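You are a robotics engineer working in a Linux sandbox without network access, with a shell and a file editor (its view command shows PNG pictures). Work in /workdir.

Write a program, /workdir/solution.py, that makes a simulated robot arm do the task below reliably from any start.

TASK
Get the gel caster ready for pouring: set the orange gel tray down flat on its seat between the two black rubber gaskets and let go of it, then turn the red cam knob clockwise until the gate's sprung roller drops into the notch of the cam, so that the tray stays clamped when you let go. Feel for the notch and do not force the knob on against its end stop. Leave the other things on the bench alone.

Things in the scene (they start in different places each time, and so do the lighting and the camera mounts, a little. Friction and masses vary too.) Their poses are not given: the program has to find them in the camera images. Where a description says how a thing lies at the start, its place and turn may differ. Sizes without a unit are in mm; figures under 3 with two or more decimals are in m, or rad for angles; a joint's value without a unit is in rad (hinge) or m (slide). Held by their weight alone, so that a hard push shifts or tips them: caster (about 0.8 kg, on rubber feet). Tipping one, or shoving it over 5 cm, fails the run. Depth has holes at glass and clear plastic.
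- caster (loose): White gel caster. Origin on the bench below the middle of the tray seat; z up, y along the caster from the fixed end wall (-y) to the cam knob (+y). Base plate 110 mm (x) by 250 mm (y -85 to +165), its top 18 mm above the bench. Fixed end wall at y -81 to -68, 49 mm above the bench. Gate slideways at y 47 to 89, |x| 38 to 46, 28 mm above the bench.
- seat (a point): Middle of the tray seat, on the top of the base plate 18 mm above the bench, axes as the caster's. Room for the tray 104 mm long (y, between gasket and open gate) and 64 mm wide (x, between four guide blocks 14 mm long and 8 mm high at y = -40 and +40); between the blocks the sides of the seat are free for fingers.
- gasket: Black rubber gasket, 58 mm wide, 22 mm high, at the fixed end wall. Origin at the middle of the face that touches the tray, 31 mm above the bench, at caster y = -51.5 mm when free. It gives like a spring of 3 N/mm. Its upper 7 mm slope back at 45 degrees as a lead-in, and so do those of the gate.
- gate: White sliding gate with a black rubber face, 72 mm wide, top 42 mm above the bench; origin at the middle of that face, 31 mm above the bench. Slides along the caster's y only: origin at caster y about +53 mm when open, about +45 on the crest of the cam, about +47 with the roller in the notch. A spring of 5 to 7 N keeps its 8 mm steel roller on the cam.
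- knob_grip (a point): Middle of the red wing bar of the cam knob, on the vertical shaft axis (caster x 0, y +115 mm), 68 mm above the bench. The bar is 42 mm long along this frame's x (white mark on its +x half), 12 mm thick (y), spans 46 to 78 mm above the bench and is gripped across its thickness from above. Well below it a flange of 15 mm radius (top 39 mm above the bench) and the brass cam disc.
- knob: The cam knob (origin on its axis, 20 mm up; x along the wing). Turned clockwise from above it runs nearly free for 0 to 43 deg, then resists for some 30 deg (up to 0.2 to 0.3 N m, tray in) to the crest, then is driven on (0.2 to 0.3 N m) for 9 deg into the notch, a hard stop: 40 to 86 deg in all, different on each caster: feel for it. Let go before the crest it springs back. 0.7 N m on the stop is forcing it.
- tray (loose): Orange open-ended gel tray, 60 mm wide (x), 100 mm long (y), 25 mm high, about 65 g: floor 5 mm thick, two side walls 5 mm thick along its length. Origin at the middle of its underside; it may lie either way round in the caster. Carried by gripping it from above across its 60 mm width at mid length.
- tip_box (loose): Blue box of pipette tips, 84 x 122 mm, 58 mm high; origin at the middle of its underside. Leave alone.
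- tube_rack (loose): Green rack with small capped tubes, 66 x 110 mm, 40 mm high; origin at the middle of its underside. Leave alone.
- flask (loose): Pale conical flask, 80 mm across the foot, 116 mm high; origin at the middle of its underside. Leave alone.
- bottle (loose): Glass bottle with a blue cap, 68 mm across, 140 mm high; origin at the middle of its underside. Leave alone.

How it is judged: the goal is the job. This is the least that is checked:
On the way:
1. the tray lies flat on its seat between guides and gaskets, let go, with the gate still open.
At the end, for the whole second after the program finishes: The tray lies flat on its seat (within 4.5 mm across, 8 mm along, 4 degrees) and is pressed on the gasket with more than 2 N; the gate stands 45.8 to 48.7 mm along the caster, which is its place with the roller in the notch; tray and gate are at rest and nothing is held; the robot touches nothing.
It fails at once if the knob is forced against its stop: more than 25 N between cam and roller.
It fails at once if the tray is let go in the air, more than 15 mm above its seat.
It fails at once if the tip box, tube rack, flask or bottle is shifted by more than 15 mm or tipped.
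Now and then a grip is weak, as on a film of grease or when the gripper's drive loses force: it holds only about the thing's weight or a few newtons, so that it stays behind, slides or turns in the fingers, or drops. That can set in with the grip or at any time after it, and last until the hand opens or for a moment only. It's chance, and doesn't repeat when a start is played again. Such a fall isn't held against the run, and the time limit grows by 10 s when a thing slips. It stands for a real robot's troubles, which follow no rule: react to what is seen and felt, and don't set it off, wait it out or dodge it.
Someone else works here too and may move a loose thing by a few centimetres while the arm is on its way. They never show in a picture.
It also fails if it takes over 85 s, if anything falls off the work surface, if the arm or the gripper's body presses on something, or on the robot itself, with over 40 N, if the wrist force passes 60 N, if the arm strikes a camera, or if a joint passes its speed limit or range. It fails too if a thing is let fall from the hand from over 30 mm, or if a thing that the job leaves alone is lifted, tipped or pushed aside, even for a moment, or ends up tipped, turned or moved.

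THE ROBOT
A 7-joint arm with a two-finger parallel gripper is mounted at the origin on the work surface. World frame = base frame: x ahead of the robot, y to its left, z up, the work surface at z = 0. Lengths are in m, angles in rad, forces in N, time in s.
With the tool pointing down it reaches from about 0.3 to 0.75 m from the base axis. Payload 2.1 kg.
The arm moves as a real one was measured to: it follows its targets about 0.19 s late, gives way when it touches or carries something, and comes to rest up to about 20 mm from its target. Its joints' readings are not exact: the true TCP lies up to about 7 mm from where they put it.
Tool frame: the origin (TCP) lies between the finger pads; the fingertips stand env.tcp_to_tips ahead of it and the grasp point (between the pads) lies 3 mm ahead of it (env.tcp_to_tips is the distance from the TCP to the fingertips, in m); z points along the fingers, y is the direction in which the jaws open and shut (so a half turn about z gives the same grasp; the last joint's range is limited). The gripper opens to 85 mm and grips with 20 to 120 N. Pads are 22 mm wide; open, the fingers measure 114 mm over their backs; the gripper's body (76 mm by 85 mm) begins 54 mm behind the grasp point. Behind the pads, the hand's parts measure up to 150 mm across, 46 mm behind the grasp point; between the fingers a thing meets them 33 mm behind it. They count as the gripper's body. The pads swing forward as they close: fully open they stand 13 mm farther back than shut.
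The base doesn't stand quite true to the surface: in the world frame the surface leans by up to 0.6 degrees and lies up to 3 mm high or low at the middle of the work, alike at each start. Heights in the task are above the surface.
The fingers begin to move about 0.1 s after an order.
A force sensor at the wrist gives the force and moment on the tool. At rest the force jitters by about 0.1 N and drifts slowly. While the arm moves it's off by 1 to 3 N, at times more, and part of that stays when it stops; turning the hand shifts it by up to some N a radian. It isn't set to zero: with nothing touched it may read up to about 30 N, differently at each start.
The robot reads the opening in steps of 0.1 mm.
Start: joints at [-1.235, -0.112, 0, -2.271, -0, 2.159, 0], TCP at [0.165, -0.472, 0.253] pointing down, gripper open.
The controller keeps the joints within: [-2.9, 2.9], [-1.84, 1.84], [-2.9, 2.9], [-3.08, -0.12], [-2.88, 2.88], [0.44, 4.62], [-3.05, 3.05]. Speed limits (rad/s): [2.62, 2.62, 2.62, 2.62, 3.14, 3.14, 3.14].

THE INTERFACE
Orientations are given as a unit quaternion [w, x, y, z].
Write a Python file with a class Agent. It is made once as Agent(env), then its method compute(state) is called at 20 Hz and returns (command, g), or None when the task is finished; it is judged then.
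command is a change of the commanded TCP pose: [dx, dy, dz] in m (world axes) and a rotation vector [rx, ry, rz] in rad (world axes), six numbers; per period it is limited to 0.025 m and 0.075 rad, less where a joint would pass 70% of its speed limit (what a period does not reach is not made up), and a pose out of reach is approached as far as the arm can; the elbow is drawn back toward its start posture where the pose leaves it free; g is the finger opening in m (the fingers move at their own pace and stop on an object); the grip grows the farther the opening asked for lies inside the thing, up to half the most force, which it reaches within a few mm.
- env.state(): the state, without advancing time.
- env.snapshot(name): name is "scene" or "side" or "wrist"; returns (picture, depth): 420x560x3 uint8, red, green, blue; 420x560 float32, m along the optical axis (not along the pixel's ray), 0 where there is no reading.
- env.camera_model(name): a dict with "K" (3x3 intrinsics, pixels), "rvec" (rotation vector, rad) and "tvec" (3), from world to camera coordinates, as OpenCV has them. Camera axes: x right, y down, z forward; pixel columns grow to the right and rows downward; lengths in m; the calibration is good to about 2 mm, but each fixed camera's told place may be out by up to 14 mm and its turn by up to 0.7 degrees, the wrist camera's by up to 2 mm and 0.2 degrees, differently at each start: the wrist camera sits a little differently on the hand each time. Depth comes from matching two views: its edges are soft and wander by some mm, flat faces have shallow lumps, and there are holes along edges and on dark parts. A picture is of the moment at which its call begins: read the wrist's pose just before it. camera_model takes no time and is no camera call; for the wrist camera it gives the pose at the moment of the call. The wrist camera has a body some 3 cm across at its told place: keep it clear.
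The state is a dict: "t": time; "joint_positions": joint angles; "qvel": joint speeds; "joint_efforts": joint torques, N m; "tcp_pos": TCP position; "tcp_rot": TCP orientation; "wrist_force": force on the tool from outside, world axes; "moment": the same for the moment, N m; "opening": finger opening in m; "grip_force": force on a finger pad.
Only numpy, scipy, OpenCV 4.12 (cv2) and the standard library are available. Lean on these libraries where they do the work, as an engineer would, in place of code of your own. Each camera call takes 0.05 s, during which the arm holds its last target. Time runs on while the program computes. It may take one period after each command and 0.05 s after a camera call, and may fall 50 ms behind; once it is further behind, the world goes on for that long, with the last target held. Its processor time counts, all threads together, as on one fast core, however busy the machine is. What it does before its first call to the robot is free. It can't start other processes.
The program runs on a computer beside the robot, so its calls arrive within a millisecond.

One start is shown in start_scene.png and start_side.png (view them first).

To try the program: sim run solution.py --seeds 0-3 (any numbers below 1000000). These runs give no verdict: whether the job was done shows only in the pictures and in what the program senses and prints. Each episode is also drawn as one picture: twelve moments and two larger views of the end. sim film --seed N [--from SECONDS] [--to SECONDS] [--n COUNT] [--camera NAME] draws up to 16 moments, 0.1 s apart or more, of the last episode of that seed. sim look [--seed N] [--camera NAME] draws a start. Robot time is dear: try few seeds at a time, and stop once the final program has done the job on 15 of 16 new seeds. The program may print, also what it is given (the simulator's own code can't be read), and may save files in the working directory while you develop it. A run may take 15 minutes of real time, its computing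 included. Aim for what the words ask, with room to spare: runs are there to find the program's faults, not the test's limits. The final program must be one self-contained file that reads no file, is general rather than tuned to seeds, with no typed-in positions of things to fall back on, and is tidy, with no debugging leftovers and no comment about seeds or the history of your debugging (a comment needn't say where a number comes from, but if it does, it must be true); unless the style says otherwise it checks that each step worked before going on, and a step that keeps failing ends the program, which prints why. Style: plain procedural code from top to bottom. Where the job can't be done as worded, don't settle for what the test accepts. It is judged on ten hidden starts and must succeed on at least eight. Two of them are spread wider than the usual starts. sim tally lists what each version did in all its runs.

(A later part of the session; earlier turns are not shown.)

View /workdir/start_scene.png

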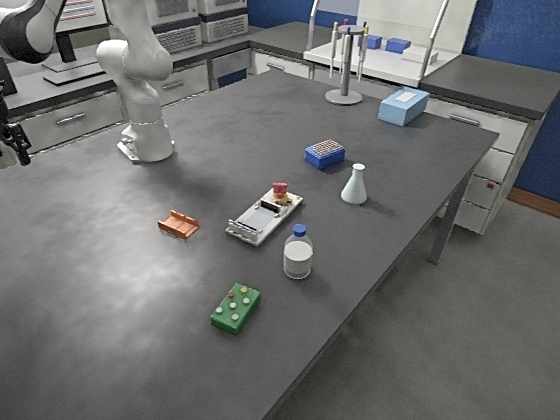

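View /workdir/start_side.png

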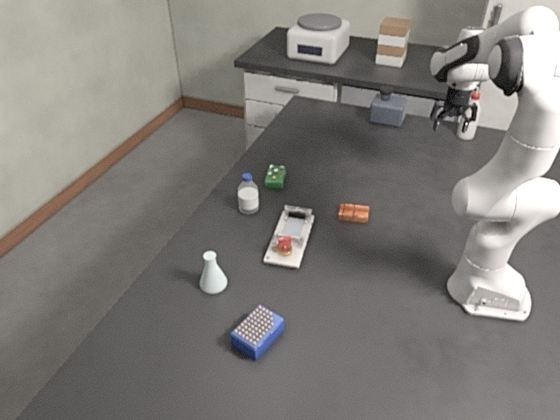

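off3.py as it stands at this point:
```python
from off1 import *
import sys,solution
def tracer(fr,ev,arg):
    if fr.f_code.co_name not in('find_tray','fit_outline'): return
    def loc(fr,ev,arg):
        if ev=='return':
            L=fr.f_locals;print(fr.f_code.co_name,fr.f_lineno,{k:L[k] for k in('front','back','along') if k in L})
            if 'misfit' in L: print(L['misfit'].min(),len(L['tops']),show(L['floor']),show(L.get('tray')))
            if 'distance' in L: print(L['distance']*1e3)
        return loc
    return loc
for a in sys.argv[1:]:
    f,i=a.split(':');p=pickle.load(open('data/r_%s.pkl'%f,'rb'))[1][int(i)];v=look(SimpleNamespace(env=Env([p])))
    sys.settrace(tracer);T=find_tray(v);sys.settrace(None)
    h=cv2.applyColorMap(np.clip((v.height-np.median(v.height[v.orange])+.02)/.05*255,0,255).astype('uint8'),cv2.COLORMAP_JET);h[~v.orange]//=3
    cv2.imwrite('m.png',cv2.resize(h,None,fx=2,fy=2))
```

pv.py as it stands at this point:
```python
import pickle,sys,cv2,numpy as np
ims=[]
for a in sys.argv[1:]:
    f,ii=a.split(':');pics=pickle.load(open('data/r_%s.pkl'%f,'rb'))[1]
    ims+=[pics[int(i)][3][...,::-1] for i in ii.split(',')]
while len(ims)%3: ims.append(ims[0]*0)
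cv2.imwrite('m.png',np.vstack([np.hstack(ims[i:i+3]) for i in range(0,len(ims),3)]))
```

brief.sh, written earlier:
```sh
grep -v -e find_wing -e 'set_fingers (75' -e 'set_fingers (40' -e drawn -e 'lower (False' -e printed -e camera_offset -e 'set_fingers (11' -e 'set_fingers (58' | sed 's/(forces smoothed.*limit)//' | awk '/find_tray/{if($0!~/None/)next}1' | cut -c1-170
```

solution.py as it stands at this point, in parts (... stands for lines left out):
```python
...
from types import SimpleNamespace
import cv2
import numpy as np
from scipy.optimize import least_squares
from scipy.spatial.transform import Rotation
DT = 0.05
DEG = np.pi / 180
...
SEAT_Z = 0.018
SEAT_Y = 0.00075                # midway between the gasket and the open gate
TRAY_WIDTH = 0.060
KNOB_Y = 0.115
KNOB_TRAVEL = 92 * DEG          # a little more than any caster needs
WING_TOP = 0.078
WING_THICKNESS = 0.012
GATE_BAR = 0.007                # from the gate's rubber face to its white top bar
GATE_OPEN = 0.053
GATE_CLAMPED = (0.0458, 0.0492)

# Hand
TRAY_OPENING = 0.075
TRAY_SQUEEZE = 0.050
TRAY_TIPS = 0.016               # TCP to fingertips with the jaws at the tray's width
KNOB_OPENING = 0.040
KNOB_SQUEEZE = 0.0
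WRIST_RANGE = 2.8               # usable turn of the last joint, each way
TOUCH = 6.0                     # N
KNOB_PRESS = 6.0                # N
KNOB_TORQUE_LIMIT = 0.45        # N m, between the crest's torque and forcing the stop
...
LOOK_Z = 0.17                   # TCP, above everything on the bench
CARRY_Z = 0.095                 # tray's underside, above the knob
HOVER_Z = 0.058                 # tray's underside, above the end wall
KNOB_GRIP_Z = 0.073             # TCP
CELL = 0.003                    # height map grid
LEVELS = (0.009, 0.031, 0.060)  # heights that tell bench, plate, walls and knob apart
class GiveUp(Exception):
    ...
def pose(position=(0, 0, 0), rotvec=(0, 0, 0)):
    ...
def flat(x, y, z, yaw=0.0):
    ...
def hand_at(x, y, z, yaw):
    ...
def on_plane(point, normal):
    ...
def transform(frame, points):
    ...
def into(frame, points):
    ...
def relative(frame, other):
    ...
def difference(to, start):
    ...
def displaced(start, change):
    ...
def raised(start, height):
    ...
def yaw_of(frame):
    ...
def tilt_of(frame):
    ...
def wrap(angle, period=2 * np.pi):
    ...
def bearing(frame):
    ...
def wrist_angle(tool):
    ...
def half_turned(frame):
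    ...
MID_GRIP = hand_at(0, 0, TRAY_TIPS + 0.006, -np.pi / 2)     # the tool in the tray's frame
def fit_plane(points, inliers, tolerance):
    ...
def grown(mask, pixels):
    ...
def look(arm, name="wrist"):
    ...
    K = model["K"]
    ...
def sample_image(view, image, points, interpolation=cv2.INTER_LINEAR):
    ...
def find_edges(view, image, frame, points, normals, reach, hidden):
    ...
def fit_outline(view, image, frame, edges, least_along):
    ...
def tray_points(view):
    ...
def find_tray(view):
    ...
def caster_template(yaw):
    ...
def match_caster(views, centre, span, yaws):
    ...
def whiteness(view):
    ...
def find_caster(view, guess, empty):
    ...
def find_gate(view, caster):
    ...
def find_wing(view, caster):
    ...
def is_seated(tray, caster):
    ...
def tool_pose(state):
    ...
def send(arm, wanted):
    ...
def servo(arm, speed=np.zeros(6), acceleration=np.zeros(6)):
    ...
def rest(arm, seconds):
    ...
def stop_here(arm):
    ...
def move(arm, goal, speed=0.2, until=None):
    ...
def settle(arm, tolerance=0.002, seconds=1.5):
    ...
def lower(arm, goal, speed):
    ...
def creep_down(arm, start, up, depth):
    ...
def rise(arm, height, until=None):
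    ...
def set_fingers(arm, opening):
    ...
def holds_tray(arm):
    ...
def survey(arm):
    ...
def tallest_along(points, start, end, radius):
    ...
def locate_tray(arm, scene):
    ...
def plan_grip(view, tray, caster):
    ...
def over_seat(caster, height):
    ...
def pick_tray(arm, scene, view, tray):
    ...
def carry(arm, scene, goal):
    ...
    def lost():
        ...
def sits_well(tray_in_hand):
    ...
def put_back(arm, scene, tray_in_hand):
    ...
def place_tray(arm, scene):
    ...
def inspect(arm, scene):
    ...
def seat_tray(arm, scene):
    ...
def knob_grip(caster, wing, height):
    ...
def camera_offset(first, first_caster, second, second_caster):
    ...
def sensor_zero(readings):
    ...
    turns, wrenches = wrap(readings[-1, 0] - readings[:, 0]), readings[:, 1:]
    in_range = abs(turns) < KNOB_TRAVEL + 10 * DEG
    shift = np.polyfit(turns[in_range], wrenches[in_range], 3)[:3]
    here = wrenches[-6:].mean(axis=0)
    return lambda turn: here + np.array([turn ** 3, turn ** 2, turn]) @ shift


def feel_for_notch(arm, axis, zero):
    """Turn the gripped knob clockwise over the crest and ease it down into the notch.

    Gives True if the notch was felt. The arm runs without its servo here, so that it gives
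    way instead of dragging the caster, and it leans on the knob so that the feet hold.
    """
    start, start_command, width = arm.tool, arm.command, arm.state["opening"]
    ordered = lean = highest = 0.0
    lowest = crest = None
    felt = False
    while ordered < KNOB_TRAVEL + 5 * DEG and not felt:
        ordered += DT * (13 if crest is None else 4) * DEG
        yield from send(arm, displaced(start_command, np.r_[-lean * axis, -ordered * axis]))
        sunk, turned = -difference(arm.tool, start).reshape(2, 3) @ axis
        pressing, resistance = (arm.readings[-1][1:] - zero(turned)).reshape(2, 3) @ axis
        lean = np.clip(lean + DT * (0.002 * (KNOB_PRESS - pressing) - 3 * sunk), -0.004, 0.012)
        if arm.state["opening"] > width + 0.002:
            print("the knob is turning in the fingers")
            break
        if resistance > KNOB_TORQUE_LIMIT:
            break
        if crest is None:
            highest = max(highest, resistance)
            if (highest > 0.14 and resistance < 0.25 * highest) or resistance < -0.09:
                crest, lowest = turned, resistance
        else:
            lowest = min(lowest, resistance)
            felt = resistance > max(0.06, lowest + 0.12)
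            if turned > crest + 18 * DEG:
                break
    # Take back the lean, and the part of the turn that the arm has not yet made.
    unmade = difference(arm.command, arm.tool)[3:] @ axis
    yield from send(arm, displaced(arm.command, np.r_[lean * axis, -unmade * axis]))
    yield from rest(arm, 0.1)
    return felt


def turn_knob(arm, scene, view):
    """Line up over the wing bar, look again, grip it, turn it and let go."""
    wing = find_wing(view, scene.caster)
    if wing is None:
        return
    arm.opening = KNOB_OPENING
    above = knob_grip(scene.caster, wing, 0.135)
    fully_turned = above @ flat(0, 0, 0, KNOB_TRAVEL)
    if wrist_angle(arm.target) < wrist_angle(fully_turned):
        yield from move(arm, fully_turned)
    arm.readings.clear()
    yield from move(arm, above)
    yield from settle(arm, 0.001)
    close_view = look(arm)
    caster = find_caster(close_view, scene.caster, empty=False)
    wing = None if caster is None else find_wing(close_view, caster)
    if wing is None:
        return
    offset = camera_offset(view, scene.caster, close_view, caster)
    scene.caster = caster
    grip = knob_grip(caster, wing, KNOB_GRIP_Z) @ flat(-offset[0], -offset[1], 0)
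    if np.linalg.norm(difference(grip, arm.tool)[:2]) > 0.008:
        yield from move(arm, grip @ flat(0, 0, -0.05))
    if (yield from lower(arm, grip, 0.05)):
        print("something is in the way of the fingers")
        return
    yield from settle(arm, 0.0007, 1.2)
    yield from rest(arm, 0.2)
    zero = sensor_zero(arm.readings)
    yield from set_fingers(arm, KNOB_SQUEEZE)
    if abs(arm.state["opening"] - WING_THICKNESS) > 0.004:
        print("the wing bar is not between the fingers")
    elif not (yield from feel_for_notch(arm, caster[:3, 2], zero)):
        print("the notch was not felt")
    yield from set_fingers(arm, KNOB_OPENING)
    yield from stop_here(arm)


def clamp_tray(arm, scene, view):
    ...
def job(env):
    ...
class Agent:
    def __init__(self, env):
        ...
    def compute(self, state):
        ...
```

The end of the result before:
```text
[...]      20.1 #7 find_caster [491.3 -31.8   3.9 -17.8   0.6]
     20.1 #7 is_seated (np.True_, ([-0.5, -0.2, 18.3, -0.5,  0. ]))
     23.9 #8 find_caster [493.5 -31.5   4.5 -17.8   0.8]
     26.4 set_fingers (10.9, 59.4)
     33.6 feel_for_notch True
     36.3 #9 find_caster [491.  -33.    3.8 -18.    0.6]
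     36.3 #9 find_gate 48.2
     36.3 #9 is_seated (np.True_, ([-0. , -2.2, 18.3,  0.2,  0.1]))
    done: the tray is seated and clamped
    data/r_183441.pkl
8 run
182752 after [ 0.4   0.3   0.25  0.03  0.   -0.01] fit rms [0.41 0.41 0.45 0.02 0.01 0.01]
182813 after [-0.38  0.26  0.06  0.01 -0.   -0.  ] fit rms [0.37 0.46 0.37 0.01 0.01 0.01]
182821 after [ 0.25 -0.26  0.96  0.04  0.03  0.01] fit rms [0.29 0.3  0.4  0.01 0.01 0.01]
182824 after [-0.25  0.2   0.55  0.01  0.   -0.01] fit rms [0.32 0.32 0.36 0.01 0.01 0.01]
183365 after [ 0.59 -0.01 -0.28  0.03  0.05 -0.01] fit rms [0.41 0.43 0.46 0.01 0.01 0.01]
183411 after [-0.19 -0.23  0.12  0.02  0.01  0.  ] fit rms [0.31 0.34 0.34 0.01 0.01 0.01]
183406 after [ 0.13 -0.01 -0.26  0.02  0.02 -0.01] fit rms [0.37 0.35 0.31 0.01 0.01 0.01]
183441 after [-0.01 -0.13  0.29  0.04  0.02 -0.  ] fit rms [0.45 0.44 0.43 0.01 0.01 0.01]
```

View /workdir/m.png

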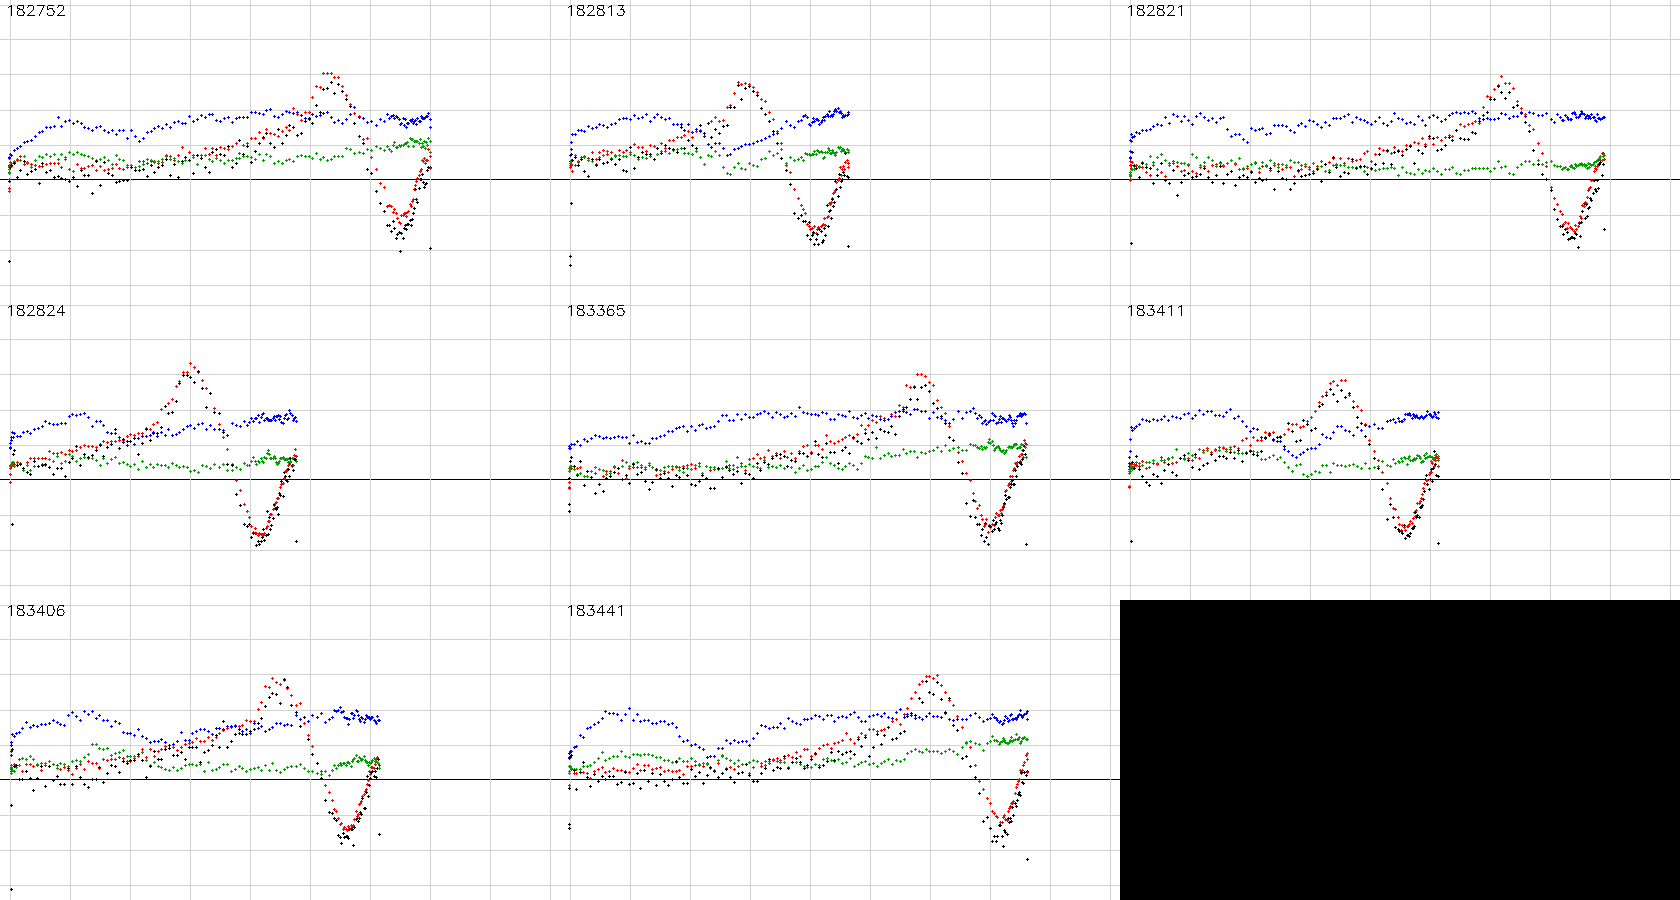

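```bash
cd /workdir; cat > inj.py <<'E'
_send2=send
_F=SimpleNamespace(t=None)
def send(arm,w):
    f=_sys._getframe(1);names=[]
    while f: names.append(f.f_code.co_name);f=f.f_back
    t=arm.state['t'];keep=arm.opening;p=arm.tool[:3,3]
    if _F.t is None:
        if MODE=='A' and 'carry' in names and p[1]>-.2 and p[2]>.11:_F.t=t;print('INJECT',t,p*1e3)
        if MODE=='B' and 'carry' in names and p[2]>.11 and np.linalg.norm(p[:2]-_F.sc.caster[:2,3])<DIST:_F.t=t;print('INJECT',t,p*1e3)
        if MODE=='C' and 'feel_for_notch' in names:_F.t=t+2.5;print('INJECT',t+2.5)
    if _F.t is not None and 0<=t-_F.t<(.6 if MODE=='C' else .25): arm.opening=.017 if MODE=='C' else .064
    mine=arm.opening
    yield from _send2(arm,w)
    arm.opening=keep
_sv=survey
def survey(arm):
    r=_sv(arm)
    if not hasattr(_F,'sc'):_F.sc=r
    return r
if MODE=='D':
    def over_seat(caster,height): return half_turned(caster@flat(0,SEAT_Y,height))
E
cat > goi.sh <<'E'
(cat solution.py tail.py; echo "MODE='$1';DIST=${3:-0.03}"; cat inj.py) > dev_$1.py; sim run dev_$1.py --seeds $2 2>&1| sed 's/array//g;s/np.float64//g'
E
sed -i 's/GATE_CLAMPED = (0.0458, 0.0492)/GATE_CLAMPED = (0.0458, 0.0495)/' solution.py
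sh goi.sh A 16 | cut -c1-150;sh goi.sh B 17 | cut -c1-150; sh goi.sh C 18 | sh brief.sh; sh goi.sh D 19 | sh brief.sh
```

```text
seed 16: ran (46.15 s, 0.55 s of it while the program computed)
  peaks (forces smoothed over 0.04 s; joint_speed as a share of its limit): {'wrist_N': 10.13, 'joint_speed': 0.34}; upsets: ['tray was moved 20 mm at
  printed:
      4.7 #2 find_tray (([ 622.3, -216.2,    5.9,  -48.1,    0.7]), 'hand', ([ 23.7,  -4.1, 164.4, -22.9,   0.7]))
      6.9 #3 find_tray (([ 619.9, -215.1,    5.4,  -48.1,    0.5]), 'hand', ([  0.4,   3. ,  97.2, -90.5,   0.3]))
      8.3 lower (False, ([-1.5, -0.1,  1.7, -2. ,  1.5,  2. ]))
      9.2 set_fingers (58.6, 68.9)
    INJECT 10.7 [ 614.8 -199.4  117.6]
     11.6 set_fingers (75.0, 0.0)
    the tray is not on its seat: gripping it anew
     13.2 #4 find_tray (([ 595.2, -162.7,    5.5,  -52.5,    0.6]), 'hand', ([ 21.9, -36.6, 167.6, -74.5,   0.6]))
     14.3 #5 find_tray (([ 595. , -161.8,    4.9,  -52.1,    0.5]), 'hand', ([  1. ,   2.1,  97.2, -90.6,   0.1]))
     15.8 lower (False, ([-0.3, -0.3,  1.1,  1.8,  1.1,  0.1]))
     16.4 set_fingers (58.6, 68.9)
     20.6 #6 find_tray (([465.2, 116.3,  97.9,  -9.9,   0.5]), 'hand', ([ -0.2,  -0.6,  22.5, -90.1,   0.2]))
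     20.6 #6 find_caster [456.9 123.    3.3  -5.7   0.6]
     22.0 #7 find_tray (([456.4, 124.6,  59.9,  -5.5,   0.7]), 'hand', ([ -0.2,  -0.7,  22.5, -90.2,   0.2]))
     22.0 #7 find_caster [457.1 124.2   3.   -5.6   0.5]
     25.4 #8 find_tray (([457.7, 124.4,  20.9,  -5.6,   0.4]), 'hand', ([  0.5,  -0.8,  22.5, -90.2,   0.2]))
     25.4 #8 is_seated (np.True_, ([ 0.7,  0.2, 17.9,  0. ,  0.1]))
     25.8 set_fingers (75.0, 0.0)
     27.5 #9 find_caster [459.  122.1   4.   -5.6   0.6]
     27.5 #9 find_tray (([457.5, 122.6,  22.3,  -6.1,   0.5]), 'hand', ([ 35.9,  -1. , 130.9, -89.1,   0. ]))
     27.5 #9 is_seated (np.True_, ([-1.3,  0.2, 18.3, -0.5,  0.1]))
     27.5 #9 find_wing 28.0
     31.3 #10 find_caster [459.1 125.9   4.6  -5.6   0.7]
     31.3 #10 find_wing 29.7
     31.3 #10 camera_offset [ 1.8 -1.2]
     33.0 lower (False, ([-0.4, -0.3,  1.1, -0.1,  0.4,  3.3]))
     33.7 set_fingers (10.9, 59.1)
     41.9 feel_for_notch True
     42.4 set_fingers (40.0, 0.0)
     44.6 #11 find_caster [459.4 120.8   4.1  -5.9   0.6]
     44.6 #11 find_gate 47.9
     44.6 #11 find_tray (([458.1, 119. ,  22.4,  -6.1,   0.6]), 'hand', ([ 40.2,  -2. , 133.3, -90.2,   0.1]))
     44.6 #11 is_seated (np.True_, ([-1. , -2.1, 18.3, -0.2,  0.1]))
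    done: the tray is seated and clamped
    data/r_184443.pkl
seed 16 drawn, picture: /workdir/pics/film_27_16.png
1 run
seed 17: ran (42.81 s, 0.66 s of it while the program computed)
  peaks (forces smoothed over 0.04 s; joint_speed as a share of its limit): {'wrist_N': 10.02, 'joint_speed': 0.34}
  printed:
      3.2 #2 find_tray (([ 460.3, -153.6,    2. ,    6.6,    0.5]), 'hand', ([  0.4,   1.4, 166.7, -77.4,   0.7]))
      4.6 #3 find_tray (([ 461.4, -153. ,    1.9,    6.7,    0.5]), 'hand', ([ -2. ,  -0. ,  95.1, -90.2,   0.3]))
      6.1 lower (False, ([ -0.1,   0.9,   0.9,   0.2,  -0.7, -11.9]))
      6.8 set_fingers (58.7, 67.0)
    INJECT 8.9833 [490.7   9.2 122.9]
      9.9 set_fingers (75.0, 0.0)
     10.7 #4 find_caster [498.5  27.2   2.9  -4.9   0.6]
     10.7 #4 find_tray (([494.2,  27.8,  25.5,  -9. ,   7.1]), 'hand', ([ 34.8,   8.5, 123.1, -81.5,   7.3]))
     10.7 #4 is_seated (np.False_, ([-4.2,  0. , 22.7, -4. ,  7.5]))
    the tray is not on its seat: gripping it anew
     12.2 #5 find_tray (([493.8,  27.8,  25.3,  -9. ,   7.1]), 'hand', ([  6.4,   6.2, 144.5, -80.6,   7. ]))
     13.2 #6 find_tray (([494.1,  28. ,  25.2,  -8.9,   7.3]), 'hand', ([ -1.2,  -1.5,  96. , -89.9,   0.1]))
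     14.7 lower (False, ([-0.5, -0.7,  1.8, -2. , -3.1,  2.8]))
     15.5 set_fingers (58.7, 64.2)
     17.4 #7 find_tray (([497.1,  30.3,  98.9,  -4.7,   0.7]), 'hand', ([ -1.4,  -0.4,  22.7, -90.2,   0.2]))
     17.4 #7 find_caster [497.7  28.    2.5  -4.9   0.5]
     18.6 #8 find_tray (([498.3,  29. ,  60.5,  -4.8,   0.7]), 'hand', ([ -1.6,  -0.5,  22.7, -90.1,   0.2]))
     18.6 #8 find_caster [497.8  28.6   2.4  -4.8   0.5]
     22.0 #9 find_tray (([498.7,  29.2,  20.6,  -4.8,   0.5]), 'hand', ([ -1. ,  -0.6,  22.7, -90.1,   0.2]))
     22.0 #9 is_seated (np.True_, ([ 0.9,  0.5, 18.2,  0. ,  0.1]))
     22.4 set_fingers (75.0, 0.0)
     24.3 #10 find_caster [498.6  27.3   2.9  -4.7   0.6]
     24.3 #10 find_tray (([499. ,  27.6,  21.3,  -5.2,   0.6]), 'hand', ([ 35.1,  -1.7, 130.9, -89.1,   0.1]))
     24.3 #10 is_seated (np.True_, ([ 0.5,  0.2, 18.4, -0.5,  0. ]))
     24.3 #10 find_wing 30.2
     28.7 #11 find_caster [497.6  28.    3.6  -4.9   0.6]
     28.7 #11 find_wing 29.7
     28.7 #11 camera_offset [ 0.1 -0.5]
     30.5 lower (False, ([-0.1, -0.4,  1.1, -1.2, -0.3,  3.2]))
     31.2 set_fingers (10.9, 59.7)
     38.4 feel_for_notch True
     38.8 set_fingers (40.0, 0.0)
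     41.3 #12 find_caster [498.6  27.2   2.9  -4.8   0.5]
     41.3 #12 find_gate 47.4
     41.3 #12 find_tray (([499.1,  25.1,  21.3,  -4.8,   0.7]), 'hand', ([ 36.4,  -3.6, 133. , -90.7,   0.1]))
     41.3 #12 is_seated (np.True_, ([ 0.8, -2.2, 18.4,  0. ,  0.1]))
    done: the tray is seated and clamped
    data/r_185172.pkl
seed 17 drawn, picture: /workdir/pics/film_28_17.png
1 run
seed 18: ran (48.53 s, 0.63 s of it while the program computed)
  peaks : {'wrist_N': 10.13, 'joint_speed': 0.34}; upsets: ['tray was moved 35 mm at 2.2 s']
     11.7 #4 find_caster [618.7 -10.6   4.6 -16.4   0.6]
     13.9 #5 find_caster [618.9  -9.4   4.4 -16.4   0.5]
     17.1 #6 is_seated (np.True_, ([ 0.2,  0.1, 18.2,  0. ,  0. ]))
     19.4 #7 find_caster [619.4 -11.    5.  -16.3   0.6]
     19.4 #7 is_seated (np.True_, ([-0.9, -0.9, 18.3, -0.3,  0.2]))
     23.3 #8 find_caster [620.8  -7.1   6.  -16.5   0.8]
     25.7 set_fingers (10.9, 60.1)
    INJECT 28.2667
    the knob is turning in the fingers
     28.5 feel_for_notch False
    the notch was not felt
     28.9 set_fingers (17.0, 0.4)
     32.3 #9 find_caster [619.3 -10.9   5.  -16.4   0.5]
     32.3 #9 find_gate 52.6
    the gate is not in its clamping place
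     36.2 #10 find_caster [621.2  -8.    6.  -16.6   0.8]
     38.8 set_fingers (10.9, 60.0)
     43.9 feel_for_notch True
     47.1 #11 find_caster [619.2 -11.9   5.  -16.5   0.5]
     47.1 #11 find_gate 47.3
     47.1 #11 is_seated (np.True_, ([-0.6, -2.7, 18.3, -0.1,  0.1]))
    done: the tray is seated and clamped
    data/r_185980.pkl
1 run
seed 19: ran (44.31 s, 0.71 s of it while the program computed)
  peaks : {'wrist_N': 10.43, 'joint_speed': 0.37}
      2.5 #2 find_tray (None, 'hand', None)
     13.3 #5 find_caster [538.2  94.3   2.6 -17.3   0.7]
     14.8 #6 find_caster [537.9  95.    2.2 -17.2   0.7]
     18.4 #7 is_seated (np.True_, ([  0.6,   1.5,  18.1, 179.9,   0.1]))
     20.8 #8 find_caster [537.8  93.5   3.7 -17.3   0.7]
     20.8 #8 is_seated (np.True_, ([  1.6,   1. ,  18.3, 179.6,   0. ]))
     29.5 #9 find_caster [538.3  93.    4.1 -17.4   0.7]
     32.0 set_fingers (10.9, 59.8)
     37.7 feel_for_notch True
     42.8 #10 find_caster [537.7  92.3   3.6 -17.4   0.8]
     42.8 #10 find_gate 47.1
     42.8 #10 is_seated (np.True_, ([  1.9,  -1.3,  18.3, 179.9,   0. ]))
    done: the tray is seated and clamped
    data/r_186745.pkl
1 run
```

```bash
cd /workdir; sh goi.sh B 20,21 0.065 | grep -v -e find_wing -e 'set_fingers' -e camera_off| cut -c1-130; sh goi.sh B 22,23 0.11 | grep -v -e find_wing -e 'set_fingers' -e camera_off| cut -c1-130; python3 off3.py 186745:2 | tail -4; python3 pv.py 186745:2,3
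```

View /workdir/m.png

```text
seed 20: ran (47.08 s, 0.98 s of it while the program computed)
  peaks (forces smoothed over 0.04 s; joint_speed as a share of its limit): {'wrist_N': 10.56, 'joint_speed': 0.42}; upsets: ['tra
  printed:
      2.7 #2 find_tray (([ 354.7, -255.4,    1.7,   82.8,    0.6]), 'hand', ([ -14.5,   26.1,  167.3, -153.8,    0.8]))
      6.2 #3 find_tray (([ 352.7, -252.6,    1.1,  -97.2,    0.1]), 'hand', ([  2.3,   2.4,  97.3, -90.6,   0.6]))
      7.7 lower (False, ([ 0. ,  0.7,  2.5, -0.6, -1.1, -0.6]))
    INJECT 11.5583 [526.9  14.9 119.1]
     14.5 #4 find_caster [551.1  57.5   3.8   1.4   0.7]
     14.5 #4 find_tray (([555.2,  47.5,  34.4, -13.1,  13.8]), 'hand', ([ 49.9,   2.4, 107. , -76.5,  13.6]))
     14.5 #4 is_seated (np.False_, ([  3.9, -10.5,  30.5, -14.6,  13.2]))
    the tray is not on its seat: gripping it anew
     16.0 #5 find_tray (([554.5,  47. ,  34.1, -13. ,  13.9]), 'hand', ([ 17.3,   2.7, 136.7, -76.8,  13.9]))
     17.2 #6 find_tray (([555.1,  47.3,  35. , -13.4,  13.9]), 'hand', ([ -0.1,   1.4,  96.3, -90. ,   0.2]))
     18.6 lower (False, ([-0.9,  0.4,  1.6, -0.8, -1.8,  0.3]))
     21.5 #7 find_tray (([550.7,  62.2, 100.2,   1.6,   0.8]), 'hand', ([ -1.3,  -0.9,  22.5, -89.8,   0.5]))
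     21.5 #7 find_caster [549.4  58.6   3.3   1.3   0.6]
     22.7 #8 find_tray (([548. ,  59.8,  59. ,   1.3,   0.5]), 'hand', ([ -1.4,  -0.9,  22.5, -89.7,   0.5]))
     22.7 #8 find_caster [549.7  59.6   3.1   1.5   0.6]
     25.9 #9 find_tray (([549.1,  64.1,  21.2,   1.6,   0.6]), 'hand', ([ -5. ,  -1.1,  22.5, -89.9,   0.5]))
     25.9 #9 is_seated (np.True_, ([-0.4,  4.3, 18.1,  0.2,  0. ]))
     28.0 #10 find_caster [550.8  57.8   3.8   1.4   0.6]
     28.0 #10 find_tray (([548.9,  57.8,  22.1,   1.3,   0.6]), 'hand', ([ 35. ,   0.4, 131.4, -89.3,   0. ]))
     28.0 #10 is_seated (np.True_, ([-1.8, -0.1, 18.3, -0.2,  0.1]))
     32.4 #11 find_caster [550.3  60.4   4.5   1.4   0.8]
     34.2 lower (False, ([-0.3,  0.2,  1. ,  1. ,  0.1, -2.4]))
     42.9 feel_for_notch True
     45.5 #12 find_caster [551.1  57.2   3.8   1.2   0.6]
     45.5 #12 find_gate 47.5
     45.5 #12 find_tray (([549.8,  54.7,  22.1,   1.3,   0.6]), 'hand', ([ 39.5,  -1.1, 132.8, -90.3,   0.2]))
     45.5 #12 is_seated (np.True_, ([-1.3, -2.6, 18.4,  0.1,  0.1]))
    done: the tray is seated and clamped
    data/r_187651.pkl
seed 21: ran (42.68 s, 0.68 s of it while the program computed)
  peaks (forces smoothed over 0.04 s; joint_speed as a share of its limit): {'wrist_N': 8.67, 'joint_speed': 0.34}
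  printed:
      4.1 #2 find_tray (([ 549.2, -316.1,    3.8,   31.8,    0.5]), 'hand', ([  -5.8,    3.9,  166.7, -103. ,    0.7]))
      5.1 #3 find_tray (([ 551. , -314.9,    3.5,   31.9,    0.5]), 'hand', ([  2.2,  -2.2,  98.7, -89.7,   0.1]))
      6.6 lower (False, ([-0.8,  0.3,  1.2,  0.5,  1.2,  2.1]))
    INJECT 9.825 [ 533.6 -111.2  126.9]
     12.2 #4 find_caster [528.7 -48.    3.3 -15.9   0.6]
     12.2 #4 find_tray (([530.5, -60.5,  34. ,   0. ,  13.6]), 'hand', ([  44.2,   -1.9,  127. , -100.4,   14.1]))
     12.2 #4 is_seated (np.False_, ([  5.4, -11.8,  30.6,  15.9,  13.2]))
    the tray is not on its seat: gripping it anew
     13.5 #5 find_tray (([529.9, -60.8,  33.8,  -0.1,  13.6]), 'hand', ([ 10.2,  -0. , 136.8, -99.3,  13.6]))
     15.3 #6 find_tray (([531. , -60.8,  34.4,  -0. ,  13.7]), 'hand', ([ -1.2,  -2.8,  97. , -90.4,   0.1]))
     16.8 lower (False, ([ -2.1,  -0.2,   1.8,   0.4,  -2.7, -10.9]))
     19.6 #7 find_tray (([530.3, -43.6,  97.5, -15.3,   0.1]), 'hand', ([ -2.1,  -0.9,  23.1, -90.2,   0.3]))
     19.6 #7 find_caster [528.3 -47.2   2.9 -15.9   0.5]
     21.3 #8 find_tray (([528.9, -45.9,  60.9, -15.9,   0.6]), 'hand', ([ -2.1,  -0.9,  23.1, -90.2,   0.2]))
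     21.3 #8 find_caster [528.5 -46.4   2.7 -15.9   0.5]
     24.4 #9 find_tray (([528.8, -47.3,  20.7, -15.9,   0.4]), 'hand', ([ -0.4,  -1. ,  23.1, -90.2,   0.3]))
     24.4 #9 is_seated (np.True_, ([ 0.7, -0.9, 18.1,  0. ,  0. ]))
     26.5 #10 find_caster [529.6 -48.2   3.4 -16.    0.6]
     26.5 #10 find_tray (([529.8, -47.6,  21.7, -16.1,   0.5]), 'hand', ([ 35. ,  -2.1, 131.2, -90. ,   0.1]))
     26.5 #10 is_seated (np.True_, ([ 0.2,  0.5, 18.3, -0.1,  0.1]))
     30.3 #11 find_caster [528.3 -46.3   4.1 -16.    0.6]
     32.0 lower (False, ([-0.6, -0.1,  1. ,  0.8,  0.4,  1.2]))
     37.6 feel_for_notch True
     41.2 #12 find_caster [529.2 -48.7   3.4 -15.9   0.5]
     41.2 #12 find_gate 47.8
     41.2 #12 find_tray (([529.6, -50.5,  21.7, -16. ,   0.4]), 'hand', ([ 38.2,  -3.8, 132.6, -90.7,   0.1]))
     41.2 #12 is_seated (np.True_, ([ 1. , -1.8, 18.3, -0.1,  0.1]))
    done: the tray is seated and clamped
    data/r_187624.pkl
seed 20 drawn, picture: /workdir/pics/film_32_20.png
seed 21 drawn, picture: /workdir/pics/film_32_21.png
2 run
seed 22: ran (44.44 s, 0.64 s of it while the program computed)
  peaks (forces smoothed over 0.04 s; joint_speed as a share of its limit): {'wrist_N': 7.34, 'joint_speed': 0.34}
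  printed:
      3.9 #2 find_tray (([ 521.7, -348.4,    1.8,   68.1,    0.6]), 'hand', ([  12.3,    0.1,  168.7, -139.6,    0.5]))
      5.7 #3 find_tray (([ 524.3, -346.1,    1.7,   68.7,    0.4]), 'hand', ([  0.8,  -1.5,  97.2, -90.1,   0.1]))
      7.1 lower (False, ([-1.5,  1. ,  1.5,  0.2,  0.4,  0.8]))
    INJECT 10.925 [582.3 -43.4 121.1]
     12.8 #4 find_caster [615.1  44.1   2.8   6.6   0.6]
     12.8 #4 find_tray (([581.7,  19.8,  34.7,  24.3,  16.4]), 'hand', ([  67.8,   33.3,  110. , -104.8,   16.3]))
     12.8 #4 is_seated (np.False_, ([-35.8, -20.6,  31.9,  17.7,  15.9]))
    the tray is not on its seat: gripping it anew
     14.3 #5 find_tray (([580.2,  19.2,  34.2,  24.4,  16.3]), 'hand', ([  13. ,   20.4,  137.2, -104. ,   16.7]))
     16.4 #6 find_tray (([582.1,  20.2,  34.9,  24.1,  16.5]), 'hand', ([ -0.1,  -2.1,  97.7, -90.4,   0.4]))
     17.8 lower (False, ([-1.8, -0.3,  1.6,  2.3, -2.4, -6.5]))
     21.0 #7 find_tray (([616. ,  48.8,  98.2,   6.9,   0.4]), 'hand', ([ -2.4,  -1.1,  21.3, -90.7,   0.3]))
     21.0 #7 find_caster [614.4  44.1   2.4   6.7   0.5]
     22.1 #8 find_tray (([613.2,  45.4,  60.1,   6.9,   0.4]), 'hand', ([ -2.7,  -1. ,  21.3, -90.6,   0.3]))
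     22.1 #8 find_caster [614.4  44.7   2.3   6.7   0.5]
     25.5 #9 find_tray (([615.2,  45.3,  20.6,   6.8,   0.6]), 'hand', ([ -2.4,  -1.1,  21.3, -90.6,   0.3]))
     25.5 #9 is_seated (np.True_, ([ 0.9,  0.4, 18.3,  0. ,  0.1]))
     27.8 #10 find_caster [615.3  43.9   2.8   6.9   0.6]
     27.8 #10 find_tray (([616.5,  43.8,  21.1,   6.7,   0.6]), 'hand', ([ 36.7,  -2.8, 130.4, -90. ,   0.2]))
     27.8 #10 is_seated (np.True_, ([ 1.2, -0.4, 18.4, -0.2,  0.1]))
     31.7 #11 find_caster [615.1  47.2   3.7   6.7   0.8]
     33.5 lower (False, ([-0.2, -0.1,  0.9,  0.3,  0.1,  0.7]))
     39.3 feel_for_notch True
     43.0 #12 find_caster [615.3  44.2   2.8   6.8   0.5]
     43.0 #12 find_gate 47.4
     43.0 #12 find_tray (([616.7,  42.2,  21.2,   6.8,   0.5]), 'hand', ([ 41.5,  -1.2, 132.5, -90.9,   0.1]))
     43.0 #12 is_seated (np.True_, ([ 1.3, -2.3, 18.3, -0.1,  0.1]))
    done: the tray is seated and clamped
    data/r_188452.pkl
seed 23: ran (44.46 s, 0.71 s of it while the program computed)
  peaks (forces smoothed over 0.04 s; joint_speed as a share of its limit): {'wrist_N': 8.74, 'joint_speed': 0.4}; upsets: ['tray 
  printed:
      4.5 #2 find_tray (([ 600.7, -258.7,    4.9,  -44.4,    0.7]), 'hand', ([  5.3, -25.8, 165.3, -26.7,   0.8]))
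      6.6 #3 find_tray (([ 599. , -258.3,    5.1,  -44.5,    0.4]), 'hand', ([ -0.7,   1.7,  96.7, -90.4,   0.5]))
      8.1 lower (False, ([-1.6,  0.7,  1.3, -0.6,  1.1,  0.5]))
    INJECT 10.9667 [ 570.1 -130.6  120.1]
     13.4 #4 find_caster [550.6 -39.5   4.7 -15.    0.7]
     13.4 #4 find_tray (([562.3, -65.5,  37.2, -26.4,  15.7]), 'hand', ([ 64.9, -35.2, 107.2, -83.2,  16.1]))
     13.4 #4 is_seated (np.False_, ([ 18.3, -22.4,  32.2, -11.5,  15.2]))
    the tray is not on its seat: gripping it anew
     14.9 #5 find_tray (([561.5, -65.8,  36.8, -26.5,  15.6]), 'hand', ([ 19. , -28.3, 134.3, -83.9,  15.6]))
     16.2 #6 find_tray (([562.5, -66. ,  38. , -26.3,  15.7]), 'hand', ([  0.5,  -3. ,  96.7, -90.2,   0.2]))
     17.7 lower (False, ([-1.2,  0.5,  1.3, -0.5, -0.3, -0.1]))
     21.0 #7 find_tray (([549.9, -37.1, 100.4, -14.5,   0.5]), 'hand', ([ -0.7,  -1.1,  21.3, -90.3,   0.2]))
     21.0 #7 find_caster [549.4 -38.7   4.2 -15.1   0.6]
     22.6 #8 find_tray (([550.9, -37.2,  60.5, -15.1,   0.6]), 'hand', ([ -0.9,  -1.1,  21.3, -90.3,   0.2]))
     22.6 #8 find_caster [549.6 -37.8   4.  -15.    0.6]
     26.3 #9 find_tray (([550.9, -37. ,  22.1, -15. ,   0.6]), 'hand', ([ -0.7,  -1.2,  21.3, -90.2,   0.3]))
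     26.3 #9 is_seated (np.True_, ([ 1.1,  0.9, 18.1, -0. ,  0.2]))
     28.4 #10 find_caster [550.5 -39.7   4.8 -15.    0.6]
     28.4 #10 find_tray (([551. , -39.5,  23.1, -15.4,   0.5]), 'hand', ([ 36.9,  -1.8, 130.3, -89.6,   0.3]))
     28.4 #10 is_seated (np.True_, ([ 0.5,  0.1, 18.3, -0.5,  0.2]))
     32.1 #11 find_caster [550.8 -35.9   5.3 -15.1   0.7]
     33.9 lower (False, ([-0.2,  0.1,  0.9,  0.1, -0.2,  1.6]))
     39.5 feel_for_notch True
     43.0 #12 find_caster [550.2 -40.    4.8 -15.    0.6]
     43.0 #12 find_gate 47.7
     43.0 #12 find_tray (([550.8, -41.7,  23.1, -15.2,   0.5]), 'hand', ([ 39.7,  -3. , 132.5, -90.6,   0.3]))
     43.0 #12 is_seated (np.True_, ([ 1.1, -1.6, 18.3, -0.2,  0.1]))
    done: the tray is seated and clamped
    data/r_188439.pkl
seed 22 drawn, picture: /workdir/pics/film_34_22.png
seed 23 drawn, picture: /workdir/pics/film_34_23.png
2 run
   nan  1.53  1.3   1.21  1.22  1.09  0.87  0.5    nan   nan   nan -0.16 -0.23 -0.35 -0.52 -1.76 -1.48 -1.5  -1.05 -0.99 -0.81 -0.72 -0.63 -0.25  0.19  0.17  0.19  0.42  0.67  0.88  0.82  1.08  0.98
  0.93  1.05]
find_tray 284 {'front': np.float64(0.040345064506287664), 'back': np.float64(-0.05870578282372401)}
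0.0012370251989386799 387 [ 448.88 -354.02    6.94   -0.      0.51] [ 440.48 -358.2     2.01  -52.98    0.51]
```

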